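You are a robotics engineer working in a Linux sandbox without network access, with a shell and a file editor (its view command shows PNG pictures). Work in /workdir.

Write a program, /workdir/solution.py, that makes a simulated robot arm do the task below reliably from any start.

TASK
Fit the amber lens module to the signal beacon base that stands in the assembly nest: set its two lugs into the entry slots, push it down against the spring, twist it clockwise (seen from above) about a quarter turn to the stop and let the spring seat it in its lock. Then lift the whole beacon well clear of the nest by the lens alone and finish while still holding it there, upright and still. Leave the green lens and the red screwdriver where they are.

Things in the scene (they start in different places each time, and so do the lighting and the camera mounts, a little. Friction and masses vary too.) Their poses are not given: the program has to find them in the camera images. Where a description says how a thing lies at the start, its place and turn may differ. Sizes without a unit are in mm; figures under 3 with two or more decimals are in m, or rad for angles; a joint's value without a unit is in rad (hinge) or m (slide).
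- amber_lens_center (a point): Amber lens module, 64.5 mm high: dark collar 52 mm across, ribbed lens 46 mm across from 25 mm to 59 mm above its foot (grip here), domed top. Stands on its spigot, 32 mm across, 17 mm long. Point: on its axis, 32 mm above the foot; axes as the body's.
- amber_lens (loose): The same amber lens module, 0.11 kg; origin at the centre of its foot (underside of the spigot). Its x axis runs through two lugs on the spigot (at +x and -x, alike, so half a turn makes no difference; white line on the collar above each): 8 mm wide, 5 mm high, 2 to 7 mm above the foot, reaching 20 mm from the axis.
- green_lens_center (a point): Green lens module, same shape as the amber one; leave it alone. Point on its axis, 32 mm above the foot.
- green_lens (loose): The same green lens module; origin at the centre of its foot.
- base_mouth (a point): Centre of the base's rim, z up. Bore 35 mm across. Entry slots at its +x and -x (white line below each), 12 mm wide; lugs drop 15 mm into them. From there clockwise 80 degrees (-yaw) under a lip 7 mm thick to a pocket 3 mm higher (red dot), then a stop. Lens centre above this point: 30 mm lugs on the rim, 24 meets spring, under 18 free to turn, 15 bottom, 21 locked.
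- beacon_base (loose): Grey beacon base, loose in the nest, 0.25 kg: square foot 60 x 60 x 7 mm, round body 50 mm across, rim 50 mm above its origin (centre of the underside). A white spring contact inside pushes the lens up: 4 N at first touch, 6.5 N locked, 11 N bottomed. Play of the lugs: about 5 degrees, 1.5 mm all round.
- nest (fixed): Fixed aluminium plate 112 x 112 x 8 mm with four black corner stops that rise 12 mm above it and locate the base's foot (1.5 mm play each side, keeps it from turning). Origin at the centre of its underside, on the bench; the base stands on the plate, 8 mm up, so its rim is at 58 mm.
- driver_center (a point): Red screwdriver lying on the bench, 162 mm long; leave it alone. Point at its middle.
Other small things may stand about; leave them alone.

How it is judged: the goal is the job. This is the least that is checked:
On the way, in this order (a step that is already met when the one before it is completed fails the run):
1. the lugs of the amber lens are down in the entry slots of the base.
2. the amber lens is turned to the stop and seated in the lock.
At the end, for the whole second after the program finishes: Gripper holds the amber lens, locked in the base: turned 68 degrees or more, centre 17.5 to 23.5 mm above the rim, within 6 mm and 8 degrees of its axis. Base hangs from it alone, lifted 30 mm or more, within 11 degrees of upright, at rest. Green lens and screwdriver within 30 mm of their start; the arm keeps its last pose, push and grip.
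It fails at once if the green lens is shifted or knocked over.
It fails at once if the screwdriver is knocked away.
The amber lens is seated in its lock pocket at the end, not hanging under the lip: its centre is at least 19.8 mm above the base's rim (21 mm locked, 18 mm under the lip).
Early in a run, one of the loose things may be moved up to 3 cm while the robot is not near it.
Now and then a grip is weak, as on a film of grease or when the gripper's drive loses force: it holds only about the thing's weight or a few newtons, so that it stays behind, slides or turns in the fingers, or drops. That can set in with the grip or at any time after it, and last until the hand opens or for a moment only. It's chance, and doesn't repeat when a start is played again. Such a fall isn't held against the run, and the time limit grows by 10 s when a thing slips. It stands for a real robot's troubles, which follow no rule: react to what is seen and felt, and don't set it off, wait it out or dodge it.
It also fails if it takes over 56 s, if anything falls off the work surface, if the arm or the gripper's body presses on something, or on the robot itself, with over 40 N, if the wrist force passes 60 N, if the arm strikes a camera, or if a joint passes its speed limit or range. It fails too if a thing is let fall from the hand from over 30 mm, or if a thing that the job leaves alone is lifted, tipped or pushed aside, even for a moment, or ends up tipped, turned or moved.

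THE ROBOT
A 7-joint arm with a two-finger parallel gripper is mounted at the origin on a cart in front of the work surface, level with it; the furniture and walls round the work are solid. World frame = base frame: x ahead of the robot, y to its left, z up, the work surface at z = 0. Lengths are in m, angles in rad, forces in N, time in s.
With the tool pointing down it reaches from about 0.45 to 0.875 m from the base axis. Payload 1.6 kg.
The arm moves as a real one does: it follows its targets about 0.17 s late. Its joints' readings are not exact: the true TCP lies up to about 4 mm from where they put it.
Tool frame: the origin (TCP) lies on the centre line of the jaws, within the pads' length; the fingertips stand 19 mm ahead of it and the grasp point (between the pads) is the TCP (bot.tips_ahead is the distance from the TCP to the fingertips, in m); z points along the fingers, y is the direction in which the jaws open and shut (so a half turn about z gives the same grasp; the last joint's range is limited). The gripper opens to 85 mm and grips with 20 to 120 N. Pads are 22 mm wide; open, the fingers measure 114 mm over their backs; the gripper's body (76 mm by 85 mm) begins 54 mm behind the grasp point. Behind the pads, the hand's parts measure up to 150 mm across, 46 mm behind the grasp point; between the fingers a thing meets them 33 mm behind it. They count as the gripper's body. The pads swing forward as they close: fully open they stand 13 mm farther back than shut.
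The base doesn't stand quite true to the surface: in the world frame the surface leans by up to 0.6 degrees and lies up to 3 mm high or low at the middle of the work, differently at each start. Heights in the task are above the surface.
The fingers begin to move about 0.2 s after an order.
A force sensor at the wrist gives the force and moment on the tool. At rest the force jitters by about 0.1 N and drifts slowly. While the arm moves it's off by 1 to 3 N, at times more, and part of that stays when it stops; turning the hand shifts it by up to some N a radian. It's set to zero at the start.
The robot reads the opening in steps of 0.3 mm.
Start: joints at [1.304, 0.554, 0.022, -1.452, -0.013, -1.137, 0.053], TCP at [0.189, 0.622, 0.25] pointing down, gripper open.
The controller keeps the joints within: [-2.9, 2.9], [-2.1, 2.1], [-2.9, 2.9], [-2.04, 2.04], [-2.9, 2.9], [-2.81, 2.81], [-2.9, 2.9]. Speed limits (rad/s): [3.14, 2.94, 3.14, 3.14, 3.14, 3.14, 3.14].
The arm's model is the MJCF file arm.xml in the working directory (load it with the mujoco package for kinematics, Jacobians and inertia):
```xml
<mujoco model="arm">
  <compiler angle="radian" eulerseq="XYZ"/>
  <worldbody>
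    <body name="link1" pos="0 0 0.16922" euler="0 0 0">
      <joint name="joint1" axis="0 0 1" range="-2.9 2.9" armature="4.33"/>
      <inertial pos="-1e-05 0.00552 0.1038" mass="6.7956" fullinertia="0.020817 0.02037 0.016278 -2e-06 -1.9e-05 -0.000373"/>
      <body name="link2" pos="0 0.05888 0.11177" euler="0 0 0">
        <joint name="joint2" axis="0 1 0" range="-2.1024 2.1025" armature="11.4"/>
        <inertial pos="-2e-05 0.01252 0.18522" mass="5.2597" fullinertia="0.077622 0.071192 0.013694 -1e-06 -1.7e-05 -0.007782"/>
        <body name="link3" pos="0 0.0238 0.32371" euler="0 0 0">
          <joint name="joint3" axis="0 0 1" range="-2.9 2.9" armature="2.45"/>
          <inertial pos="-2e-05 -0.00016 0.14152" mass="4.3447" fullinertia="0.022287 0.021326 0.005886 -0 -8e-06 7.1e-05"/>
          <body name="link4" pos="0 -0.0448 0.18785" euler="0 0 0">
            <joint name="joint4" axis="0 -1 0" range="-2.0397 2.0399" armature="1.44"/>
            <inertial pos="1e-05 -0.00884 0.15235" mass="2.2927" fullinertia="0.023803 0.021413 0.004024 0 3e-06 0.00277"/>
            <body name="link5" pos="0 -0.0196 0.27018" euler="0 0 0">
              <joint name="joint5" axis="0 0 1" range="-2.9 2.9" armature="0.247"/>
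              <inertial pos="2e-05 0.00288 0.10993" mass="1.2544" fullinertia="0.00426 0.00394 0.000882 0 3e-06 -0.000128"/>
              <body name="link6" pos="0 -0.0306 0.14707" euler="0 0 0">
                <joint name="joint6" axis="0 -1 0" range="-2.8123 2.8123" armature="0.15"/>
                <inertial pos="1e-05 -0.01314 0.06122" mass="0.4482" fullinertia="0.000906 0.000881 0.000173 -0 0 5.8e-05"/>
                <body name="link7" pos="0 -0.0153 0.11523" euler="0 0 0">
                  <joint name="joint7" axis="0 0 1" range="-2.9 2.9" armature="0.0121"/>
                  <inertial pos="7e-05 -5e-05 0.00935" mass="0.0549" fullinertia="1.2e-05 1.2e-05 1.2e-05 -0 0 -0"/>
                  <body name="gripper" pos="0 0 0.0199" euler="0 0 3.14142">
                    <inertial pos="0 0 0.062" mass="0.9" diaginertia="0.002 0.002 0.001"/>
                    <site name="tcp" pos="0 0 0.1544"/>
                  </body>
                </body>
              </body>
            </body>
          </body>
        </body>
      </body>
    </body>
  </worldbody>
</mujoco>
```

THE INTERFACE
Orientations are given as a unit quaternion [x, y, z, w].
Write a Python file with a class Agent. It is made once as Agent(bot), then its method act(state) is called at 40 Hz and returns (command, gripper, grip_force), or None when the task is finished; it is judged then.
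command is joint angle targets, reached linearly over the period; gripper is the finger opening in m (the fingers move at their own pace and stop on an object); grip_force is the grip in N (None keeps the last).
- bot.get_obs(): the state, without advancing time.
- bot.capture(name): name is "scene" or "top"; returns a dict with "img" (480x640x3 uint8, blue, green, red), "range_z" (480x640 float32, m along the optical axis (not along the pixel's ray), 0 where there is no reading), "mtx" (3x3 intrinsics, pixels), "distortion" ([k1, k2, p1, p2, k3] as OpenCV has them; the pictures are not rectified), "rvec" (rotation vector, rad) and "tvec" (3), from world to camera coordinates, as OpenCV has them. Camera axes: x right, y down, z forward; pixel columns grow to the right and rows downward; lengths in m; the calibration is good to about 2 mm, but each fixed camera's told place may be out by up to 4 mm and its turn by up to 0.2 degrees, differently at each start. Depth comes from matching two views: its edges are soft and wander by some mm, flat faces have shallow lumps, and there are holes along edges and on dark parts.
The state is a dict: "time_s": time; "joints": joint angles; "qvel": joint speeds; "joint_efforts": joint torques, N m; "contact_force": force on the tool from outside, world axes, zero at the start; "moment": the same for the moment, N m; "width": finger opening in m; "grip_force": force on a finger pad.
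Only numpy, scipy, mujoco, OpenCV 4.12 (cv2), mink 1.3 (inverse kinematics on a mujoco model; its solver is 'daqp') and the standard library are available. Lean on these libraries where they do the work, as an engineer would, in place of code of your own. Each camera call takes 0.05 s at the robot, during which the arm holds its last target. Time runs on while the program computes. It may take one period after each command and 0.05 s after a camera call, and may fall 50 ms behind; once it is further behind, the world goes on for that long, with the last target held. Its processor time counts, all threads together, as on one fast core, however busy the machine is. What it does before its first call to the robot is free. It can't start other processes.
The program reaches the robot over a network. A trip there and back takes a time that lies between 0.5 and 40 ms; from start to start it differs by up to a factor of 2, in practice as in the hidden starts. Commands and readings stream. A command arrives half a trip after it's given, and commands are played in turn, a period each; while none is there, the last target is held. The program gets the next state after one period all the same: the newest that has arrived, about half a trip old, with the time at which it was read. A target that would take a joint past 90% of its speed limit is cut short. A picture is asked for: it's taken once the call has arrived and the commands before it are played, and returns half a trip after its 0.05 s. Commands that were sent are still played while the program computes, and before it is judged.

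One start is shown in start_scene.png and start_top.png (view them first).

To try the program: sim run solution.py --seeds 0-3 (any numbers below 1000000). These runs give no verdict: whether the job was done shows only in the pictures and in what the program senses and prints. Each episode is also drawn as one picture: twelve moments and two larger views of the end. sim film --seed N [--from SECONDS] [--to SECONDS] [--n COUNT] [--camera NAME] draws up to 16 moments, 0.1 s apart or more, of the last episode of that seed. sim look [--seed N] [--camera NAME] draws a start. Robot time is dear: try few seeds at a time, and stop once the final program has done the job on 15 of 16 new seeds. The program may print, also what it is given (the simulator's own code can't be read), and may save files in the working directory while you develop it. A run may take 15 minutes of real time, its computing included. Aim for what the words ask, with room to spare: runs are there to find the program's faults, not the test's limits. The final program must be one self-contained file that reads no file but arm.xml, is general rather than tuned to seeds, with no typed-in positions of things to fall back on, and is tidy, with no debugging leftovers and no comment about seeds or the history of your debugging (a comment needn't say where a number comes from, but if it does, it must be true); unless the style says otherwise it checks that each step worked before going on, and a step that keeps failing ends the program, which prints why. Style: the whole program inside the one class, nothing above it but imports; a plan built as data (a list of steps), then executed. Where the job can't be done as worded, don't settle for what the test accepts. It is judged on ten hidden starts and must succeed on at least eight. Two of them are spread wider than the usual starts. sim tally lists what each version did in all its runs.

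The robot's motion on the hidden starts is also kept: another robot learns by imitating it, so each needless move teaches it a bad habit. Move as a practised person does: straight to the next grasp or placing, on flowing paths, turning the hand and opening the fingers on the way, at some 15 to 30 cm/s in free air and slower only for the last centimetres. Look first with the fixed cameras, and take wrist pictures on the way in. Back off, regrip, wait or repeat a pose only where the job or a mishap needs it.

```bash
cd /workdir; ls -la; sim --help; cat arm.xml | head -5; nproc; python3 -V
```

View /workdir/start_scene.png

View /workdir/start_top.png

```text
total 952
drwxr-xr-x  3 agent agent   4096 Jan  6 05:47 .
drwxr-xr-x 23 root  root    4096 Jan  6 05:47 ..
-rw-r--r--  1 agent agent   2410 Jan  1  1970 arm.xml
drwxr-xr-x  2 agent agent   4096 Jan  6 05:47 pics
-rw-r--r--  1 agent agent 510685 Jan  1  1970 start_scene.png
-rw-r--r--  1 agent agent 446003 Jan  1  1970 start_top.png
usage: sim [-h] {run,look,film,tally} ...

positional arguments:
  {run,look,film,tally}

options:
  -h, --help            show this help message and exit
<mujoco model="arm">
  <compiler angle="radian" eulerseq="XYZ"/>
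  <worldbody>
    <body name="link1" pos="0 0 0.16922" euler="0 0 0">
      <joint name="joint1" axis="0 0 1" range="-2.9 2.9" armature="4.33"/>
4
Python 3.13.15
```

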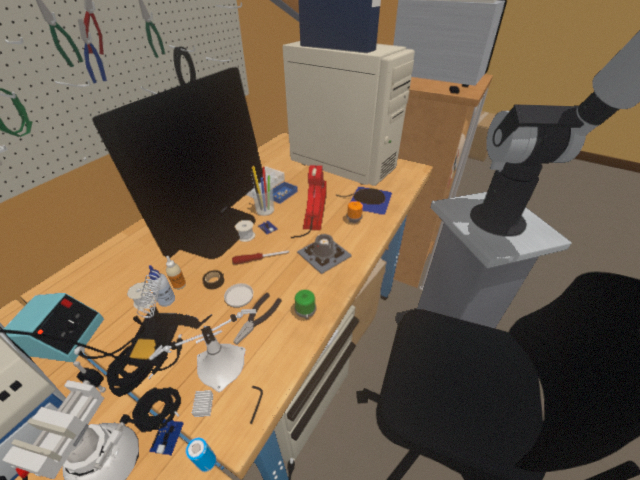

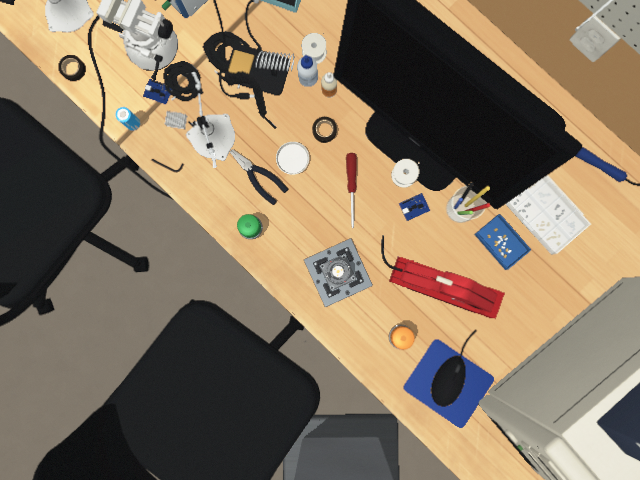

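```bash
cd /workdir; for c in run look film tally; do sim $c --help; done; for s in 1 2 3; do sim look --seed $s --camera top; done; ls pics
```

```text
usage: sim run [-h] [--seeds SEEDS] [--film] program

positional arguments:
  program

options:
  -h, --help     show this help message and exit
  --seeds SEEDS
  --film
usage: sim look [-h] [--seed SEED] [--camera CAMERA]

options:
  -h, --help       show this help message and exit
  --seed SEED
  --camera CAMERA
usage: sim film [-h] [--seed SEED] [--from START] [--to STOP] [--n N]
                [--camera CAMERA]

options:
  -h, --help       show this help message and exit
  --seed SEED
  --from START
  --to STOP
  --n N
  --camera CAMERA
usage: sim tally [-h] [program]

positional arguments:
  program

options:
  -h, --help  show this help message and exit
picture: /workdir/pics/look_1.png
picture: /workdir/pics/look_2.png
picture: /workdir/pics/look_3.png
look_1.png
look_2.png
look_3.png
```

```bash
cd /workdir; mkdir -p d; cat > grab.py <<'E'
import numpy as np, pickle, time, os
class Agent:
    def __init__(s,bot):
        s.bot=bot
        o=bot.get_obs()
        d={'obs':o,'top':[bot.capture('top') for _ in range(3)],'scene':[bot.capture('scene') for _ in range(3)]}
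        n=len([f for f in os.listdir('/workdir/d') if f.startswith('g')])
        fn='/workdir/d/g_%d_%d.pkl'%(n,os.getpid())
        pickle.dump(d,open(fn,'wb'))
        print(fn,o,bot.tips_ahead,[a for a in dir(bot) if a[0]!='_'], bot.get_obs()['time_s'])
        for k in('top','scene'): print({a:b for a,b in d[k][0].items() if a not in('img','range_z')})
    def act(s,st): return None
E
sim run grab.py --seeds 0-7; ls d pics
```

View /workdir/pics/look_1.png

```text
seed 0: ran (1.66 s)
  peaks (forces smoothed over 0.04 s; joint_speed as a share of its limit): {'wrist_N': 0.03, 'joint_speed': 0.0}
  printed:
    /workdir/d/g_3_940.pkl {'time_s': 0.0, 'joints': array([ 1.30419945,  0.55371395,  0.02247083, -1.45252669, -0.01292336,
           -1.13657161,  0.05280389]), 'qvel': array([-0.00104805, -0.00044285, -0.00106983, -0.00040851,  0.00063187,
            0.00226956,  0.00010205]), 'joint_efforts': array([-4.05856378e-02, -4.58580150e+01, -1.71046297e+00,  1.25896206e+01,
           -5.32397663e-01, -3.45064493e-02,  5.66962060e-03]), 'contact_force': array([0., 0., 0.]), 'moment': array([-0.00380163, -0.00245903, -0.00571825]), 'grip_force': 0.0, 'width': 0.085514} 0.019 ['IKError', 'capture', 'get_obs', 'tips_ahead'] 0.3583
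    {'mtx': array([[643.41656516,   0.        , 316.59304901],
           [  0.        , 643.41656516, 253.62125396],
           [  0.        ,   0.        ,   1.        ]]), 'distortion': array([0.04537303, 0.        , 0.        , 0.        , 0.        ]), 'rvec': array([ 2.19495464, -2.18619354,  0.05800436]), 'tvec': array([0.05518623, 0.64006346, 1.34577546])}
    {'mtx': array([[318.49075719,   0.        , 315.11595952],
           [  0.        , 318.49075719, 241.05661072],
           [  0.        ,   0.        ,   1.        ]]), 'distortion': array([-0.04380057,  0.        ,  0.        ,  0.        ,  0.        ]), 'rvec': array([ 0.3895777 ,  2.75457929, -1.23320866]), 'tvec': array([ 0.57741295, -0.08520447,  1.02830904])}
seed 1: ran (1.65 s)
  peaks (forces smoothed over 0.04 s; joint_speed as a share of its limit): {'wrist_N': 0.02, 'joint_speed': 0.0}
  printed:
    /workdir/d/g_2_943.pkl {'time_s': 0.0, 'joints': array([ 1.30421669,  0.55371582,  0.02246801, -1.45253361, -0.01292062,
           -1.13656703,  0.05279881]), 'qvel': array([-8.96076239e-04,  4.45417621e-05,  1.12360164e-03,  4.15454858e-04,
            5.60348687e-04,  1.14695602e-03,  2.89211162e-04]), 'joint_efforts': array([-3.58613987e-01, -4.55371885e+01, -1.77405000e+00,  1.26592683e+01,
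           -5.40451123e-01, -1.50543285e-02,  5.57048070e-03]), 'contact_force': array([0., 0., 0.]), 'moment': array([ 0.00564283, -0.01291053,  0.00381971]), 'grip_force': 0.0, 'width': 0.085514} 0.019 ['IKError', 'capture', 'get_obs', 'tips_ahead'] 0.35
    {'mtx': array([[643.41656516,   0.        , 316.59304901],
           [  0.        , 643.41656516, 253.62125396],
           [  0.        ,   0.        ,   1.        ]]), 'distortion': array([0.04537303, 0.        , 0.        , 0.        , 0.        ]), 'rvec': array([ 2.19194445, -2.23449882,  0.03577796]), 'tvec': array([0.04928373, 0.60767132, 1.36103944])}
    {'mtx': array([[318.49075719,   0.        , 315.11595952],
           [  0.        , 318.49075719, 241.05661072],
           [  0.        ,   0.        ,   1.        ]]), 'distortion': array([-0.04380057,  0.        ,  0.        ,  0.        ,  0.        ]), 'rvec': array([ 0.30497731,  2.77838393, -1.2136602 ]), 'tvec': array([ 0.62229286, -0.09055874,  1.02885216])}
seed 2: ran (1.67 s)
  peaks (forces smoothed over 0.04 s; joint_speed as a share of its limit): {'wrist_N': 0.02, 'joint_speed': 0.0}
  printed:
    /workdir/d/g_0_942.pkl {'time_s': 0.0, 'joints': array([ 1.30420186,  0.55371514,  0.02246819, -1.45252582, -0.01292593,
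           -1.13656206,  0.05280052]), 'qvel': array([ 0.00064329,  0.00034225,  0.00063374, -0.00104754,  0.0002956 ,
            0.00128688,  0.00022669]), 'joint_efforts': array([ 3.68054612e-02, -4.59250501e+01, -1.69932494e+00,  1.25749259e+01,
           -5.27456824e-01, -3.56329877e-02, -9.59570578e-04]), 'contact_force': array([0., 0., 0.]), 'moment': array([ 0.00142113,  0.00741411, -0.004038  ]), 'grip_force': 0.0, 'width': 0.085514} 0.019 ['IKError', 'capture', 'get_obs', 'tips_ahead'] 0.3667
    {'mtx': array([[643.41656516,   0.        , 316.59304901],
           [  0.        , 643.41656516, 253.62125396],
           [  0.        ,   0.        ,   1.        ]]), 'distortion': array([0.04537303, 0.        , 0.        , 0.        , 0.        ]), 'rvec': array([ 2.15599715, -2.22035569,  0.04954773]), 'tvec': array([0.06325144, 0.62154531, 1.36760612])}
    {'mtx': array([[318.49075719,   0.        , 315.11595952],
           [  0.        , 318.49075719, 241.05661072],
           [  0.        ,   0.        ,   1.        ]]), 'distortion': array([-0.04380057,  0.        ,  0.        ,  0.        ,  0.        ]), 'rvec': array([ 0.31626928,  2.77974712, -1.20646624]), 'tvec': array([ 0.59830227, -0.0709056 ,  1.01689142])}
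seed 3: ran (1.66 s)
  peaks (forces smoothed over 0.04 s; joint_speed as a share of its limit): {'wrist_N': 0.02, 'joint_speed': 0.0}
  printed:
    /workdir/d/g_1_941.pkl {'time_s': 0.0, 'joints': array([ 1.30418307,  0.55371804,  0.02246045, -1.45153903, -0.01292172,
           -1.13656583,  0.0528016 ]), 'qvel': array([ 7.66272142e-05,  6.48215354e-04, -2.01050514e-04, -3.39911952e-04,
            2.29439025e-05,  2.62944189e-04, -1.92506886e-04]), 'joint_efforts': array([ 3.99294757e-01, -4.58666483e+01, -1.55841777e+00,  1.42006699e+01,
           -5.12154685e-01, -2.67004390e-02,  6.83255963e-03]), 'contact_force': array([0., 0., 0.]), 'moment': array([-0.00375555, -0.00522089, -0.00798365]), 'grip_force': 0.0, 'width': 0.085514} 0.019 ['IKError', 'capture', 'get_obs', 'tips_ahead'] 0.3583
    {'mtx': array([[643.41656516,   0.        , 316.59304901],
           [  0.        , 643.41656516, 253.62125396],
           [  0.        ,   0.        ,   1.        ]]), 'distortion': array([0.04537303, 0.        , 0.        , 0.        , 0.        ]), 'rvec': array([ 2.17870656, -2.20660049,  0.04757596]), 'tvec': array([0.05403267, 0.61898069, 1.36382815])}
    {'mtx': array([[318.49075719,   0.        , 315.11595952],
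           [  0.        , 318.49075719, 241.05661072],
           [  0.        ,   0.        ,   1.        ]]), 'distortion': array([-0.04380057,  0.        ,  0.        ,  0.        ,  0.        ]), 'rvec': array([ 0.32530478,  2.77247733, -1.20858854]), 'tvec': array([ 0.59151594, -0.07878294,  1.03237981])}
seed 4: ran (1.65 s)
  peaks (forces smoothed over 0.04 s; joint_speed as a share of its limit): {'wrist_N': 0.01, 'joint_speed': 0.0}
  printed:
    /workdir/d/g_5_972.pkl {'time_s': 0.0, 'joints': array([ 1.30421246,  0.55437777,  0.02246941, -1.45252739, -0.01292061,
           -1.13656771,  0.05279579]), 'qvel': array([-2.47708775e-04, -7.08511569e-04, -4.93667471e-04, -5.52935494e-06,
            3.39025880e-04, -3.91751018e-04,  1.65877426e-04]), 'joint_efforts': array([-2.59045243e-01, -4.10953072e+01, -1.74757137e+00,  1.26492815e+01,
           -5.41991755e-01, -1.12201868e-02, -2.47716715e-03]), 'contact_force': array([0., 0., 0.]), 'moment': array([ 0.01482896, -0.01065078,  0.01592461]), 'grip_force': 0.0, 'width': 0.085514} 0.019 ['IKError', 'capture', 'get_obs', 'tips_ahead'] 0.35
    {'mtx': array([[643.41656516,   0.        , 316.59304901],
           [  0.        , 643.41656516, 253.62125396],
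           [  0.        ,   0.        ,   1.        ]]), 'distortion': array([0.04537303, 0.        , 0.        , 0.        , 0.        ]), 'rvec': array([ 2.16424394, -2.23318107,  0.06948487]), 'tvec': array([0.05523329, 0.64517384, 1.34323772])}
    {'mtx': array([[318.49075719,   0.        , 315.11595952],
           [  0.        , 318.49075719, 241.05661072],
           [  0.        ,   0.        ,   1.        ]]), 'distortion': array([-0.04380057,  0.        ,  0.        ,  0.        ,  0.        ]), 'rvec': array([ 0.30066702,  2.773855  , -1.21461024]), 'tvec': array([ 0.61386189, -0.07090277,  1.04784437])}
seed 5: ran (1.67 s)
  peaks (forces smoothed over 0.04 s; joint_speed as a share of its limit): {'wrist_N': 0.02, 'joint_speed': 0.0}
  printed:
    /workdir/d/g_4_975.pkl {'time_s': 0.0, 'joints': array([ 1.30420334,  0.55371569,  0.0224683 , -1.4515432 , -0.0129215 ,
           -1.13656881,  0.05279513]), 'qvel': array([-5.45373150e-04, -7.48137956e-04,  8.69686230e-05,  7.35365177e-04,
            3.74505081e-04, -2.05493491e-03, -9.49706359e-04]), 'joint_efforts': array([-4.20660000e-02, -4.59838226e+01, -1.73019749e+00,  1.41756313e+01,
           -5.35283309e-01, -3.73101888e-02,  8.16070409e-03]), 'contact_force': array([0., 0., 0.]), 'moment': array([-0.00125322,  0.00335447,  0.00537725]), 'grip_force': 0.0, 'width': 0.085514} 0.019 ['IKError', 'capture', 'get_obs', 'tips_ahead'] 0.375
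    {'mtx': array([[643.41656516,   0.        , 316.59304901],
           [  0.        , 643.41656516, 253.62125396],
           [  0.        ,   0.        ,   1.        ]]), 'distortion': array([0.04537303, 0.        , 0.        , 0.        , 0.        ]), 'rvec': array([ 2.16535336, -2.20628994,  0.06480683]), 'tvec': array([0.05378601, 0.62861032, 1.3625614 ])}
    {'mtx': array([[318.49075719,   0.        , 315.11595952],
           [  0.        , 318.49075719, 241.05661072],
           [  0.        ,   0.        ,   1.        ]]), 'distortion': array([-0.04380057,  0.        ,  0.        ,  0.        ,  0.        ]), 'rvec': array([ 0.2985979 ,  2.77705582, -1.25634346]), 'tvec': array([ 0.62577883, -0.06472353,  1.02179535])}
seed 6: ran (1.65 s)
  peaks (forces smoothed over 0.04 s; joint_speed as a share of its limit): {'wrist_N': 0.02, 'joint_speed': 0.0}
  printed:
    /workdir/d/g_6_978.pkl {'time_s': 0.0, 'joints': array([ 1.3042121 ,  0.55371498,  0.02246817, -1.45154008, -0.01292439,
           -1.13656499,  0.05279947]), 'qvel': array([ 2.38976511e-04, -6.99324998e-04, -1.08168265e-04,  3.67861679e-04,
            7.99322549e-04,  3.60112540e-04,  9.17385043e-05]), 'joint_efforts': array([-3.10679650e-01, -4.56445010e+01, -1.77702167e+00,  1.42532553e+01,
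           -5.49591113e-01, -1.86291502e-02,  1.26733323e-03]), 'contact_force': array([0., 0., 0.]), 'moment': array([0.00652391, 0.00237412, 0.00302583]), 'grip_force': 0.0, 'width': 0.085514} 0.019 ['IKError', 'capture', 'get_obs', 'tips_ahead'] 0.35
    {'mtx': array([[643.41656516,   0.        , 316.59304901],
           [  0.        , 643.41656516, 253.62125396],
           [  0.        ,   0.        ,   1.        ]]), 'distortion': array([0.04537303, 0.        , 0.        , 0.        , 0.        ]), 'rvec': array([ 2.22071453, -2.1703532 ,  0.04134715]), 'tvec': array([0.02159617, 0.62074373, 1.3775073 ])}
    {'mtx': array([[318.49075719,   0.        , 315.11595952],
           [  0.        , 318.49075719, 241.05661072],
           [  0.        ,   0.        ,   1.        ]]), 'distortion': array([-0.04380057,  0.        ,  0.        ,  0.        ,  0.        ]), 'rvec': array([ 0.35360527,  2.76485256, -1.23477467]), 'tvec': array([ 0.60850024, -0.08071417,  1.05869758])}
seed 7: ran (1.65 s)
  peaks (forces smoothed over 0.04 s; joint_speed as a share of its limit): {'wrist_N': 0.03, 'joint_speed': 0.0}
  printed:
    /workdir/d/g_7_981.pkl {'time_s': 0.0, 'joints': array([ 1.3041906 ,  0.55438498,  0.02246503, -1.45252791, -0.01292323,
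           -1.13656714,  0.05279925]), 'qvel': array([ 1.81457849e-05,  1.70875277e-04,  1.15575750e-03, -8.48864992e-04,
            3.94260947e-04,  1.26411396e-03, -1.22398071e-04]), 'joint_efforts': array([ 1.69212236e-01, -4.15632044e+01, -1.67296950e+00,  1.25592072e+01,
           -5.25227885e-01, -4.95724154e-02,  6.11565564e-03]), 'contact_force': array([0., 0., 0.]), 'moment': array([-0.00796356,  0.00533308,  0.01444765]), 'grip_force': 0.0, 'width': 0.085514} 0.019 ['IKError', 'capture', 'get_obs', 'tips_ahead'] 0.35
    {'mtx': array([[643.41656516,   0.        , 316.59304901],
           [  0.        , 643.41656516, 253.62125396],
           [  0.        ,   0.        ,   1.        ]]), 'distortion': array([0.04537303, 0.        , 0.        , 0.        , 0.        ]), 'rvec': array([ 2.19140553, -2.22764039,  0.06691639]), 'tvec': array([0.03107682, 0.61558245, 1.34824803])}
    {'mtx': array([[318.49075719,   0.        , 315.11595952],
           [  0.        , 318.49075719, 241.05661072],
           [  0.        ,   0.        ,   1.        ]]), 'distortion': array([-0.04380057,  0.        ,  0.        ,  0.        ,  0.        ]), 'rvec': array([ 0.28890919,  2.78089674, -1.26588125]), 'tvec': array([ 0.61741242, -0.04285089,  0.99662964])}
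8 run
d:
g_0_942.pkl
g_1_941.pkl
g_2_943.pkl
g_3_940.pkl
g_4_975.pkl
g_5_972.pkl
g_6_978.pkl
g_7_981.pkl

pics:
look_1.png
look_2.png
look_3.png
```

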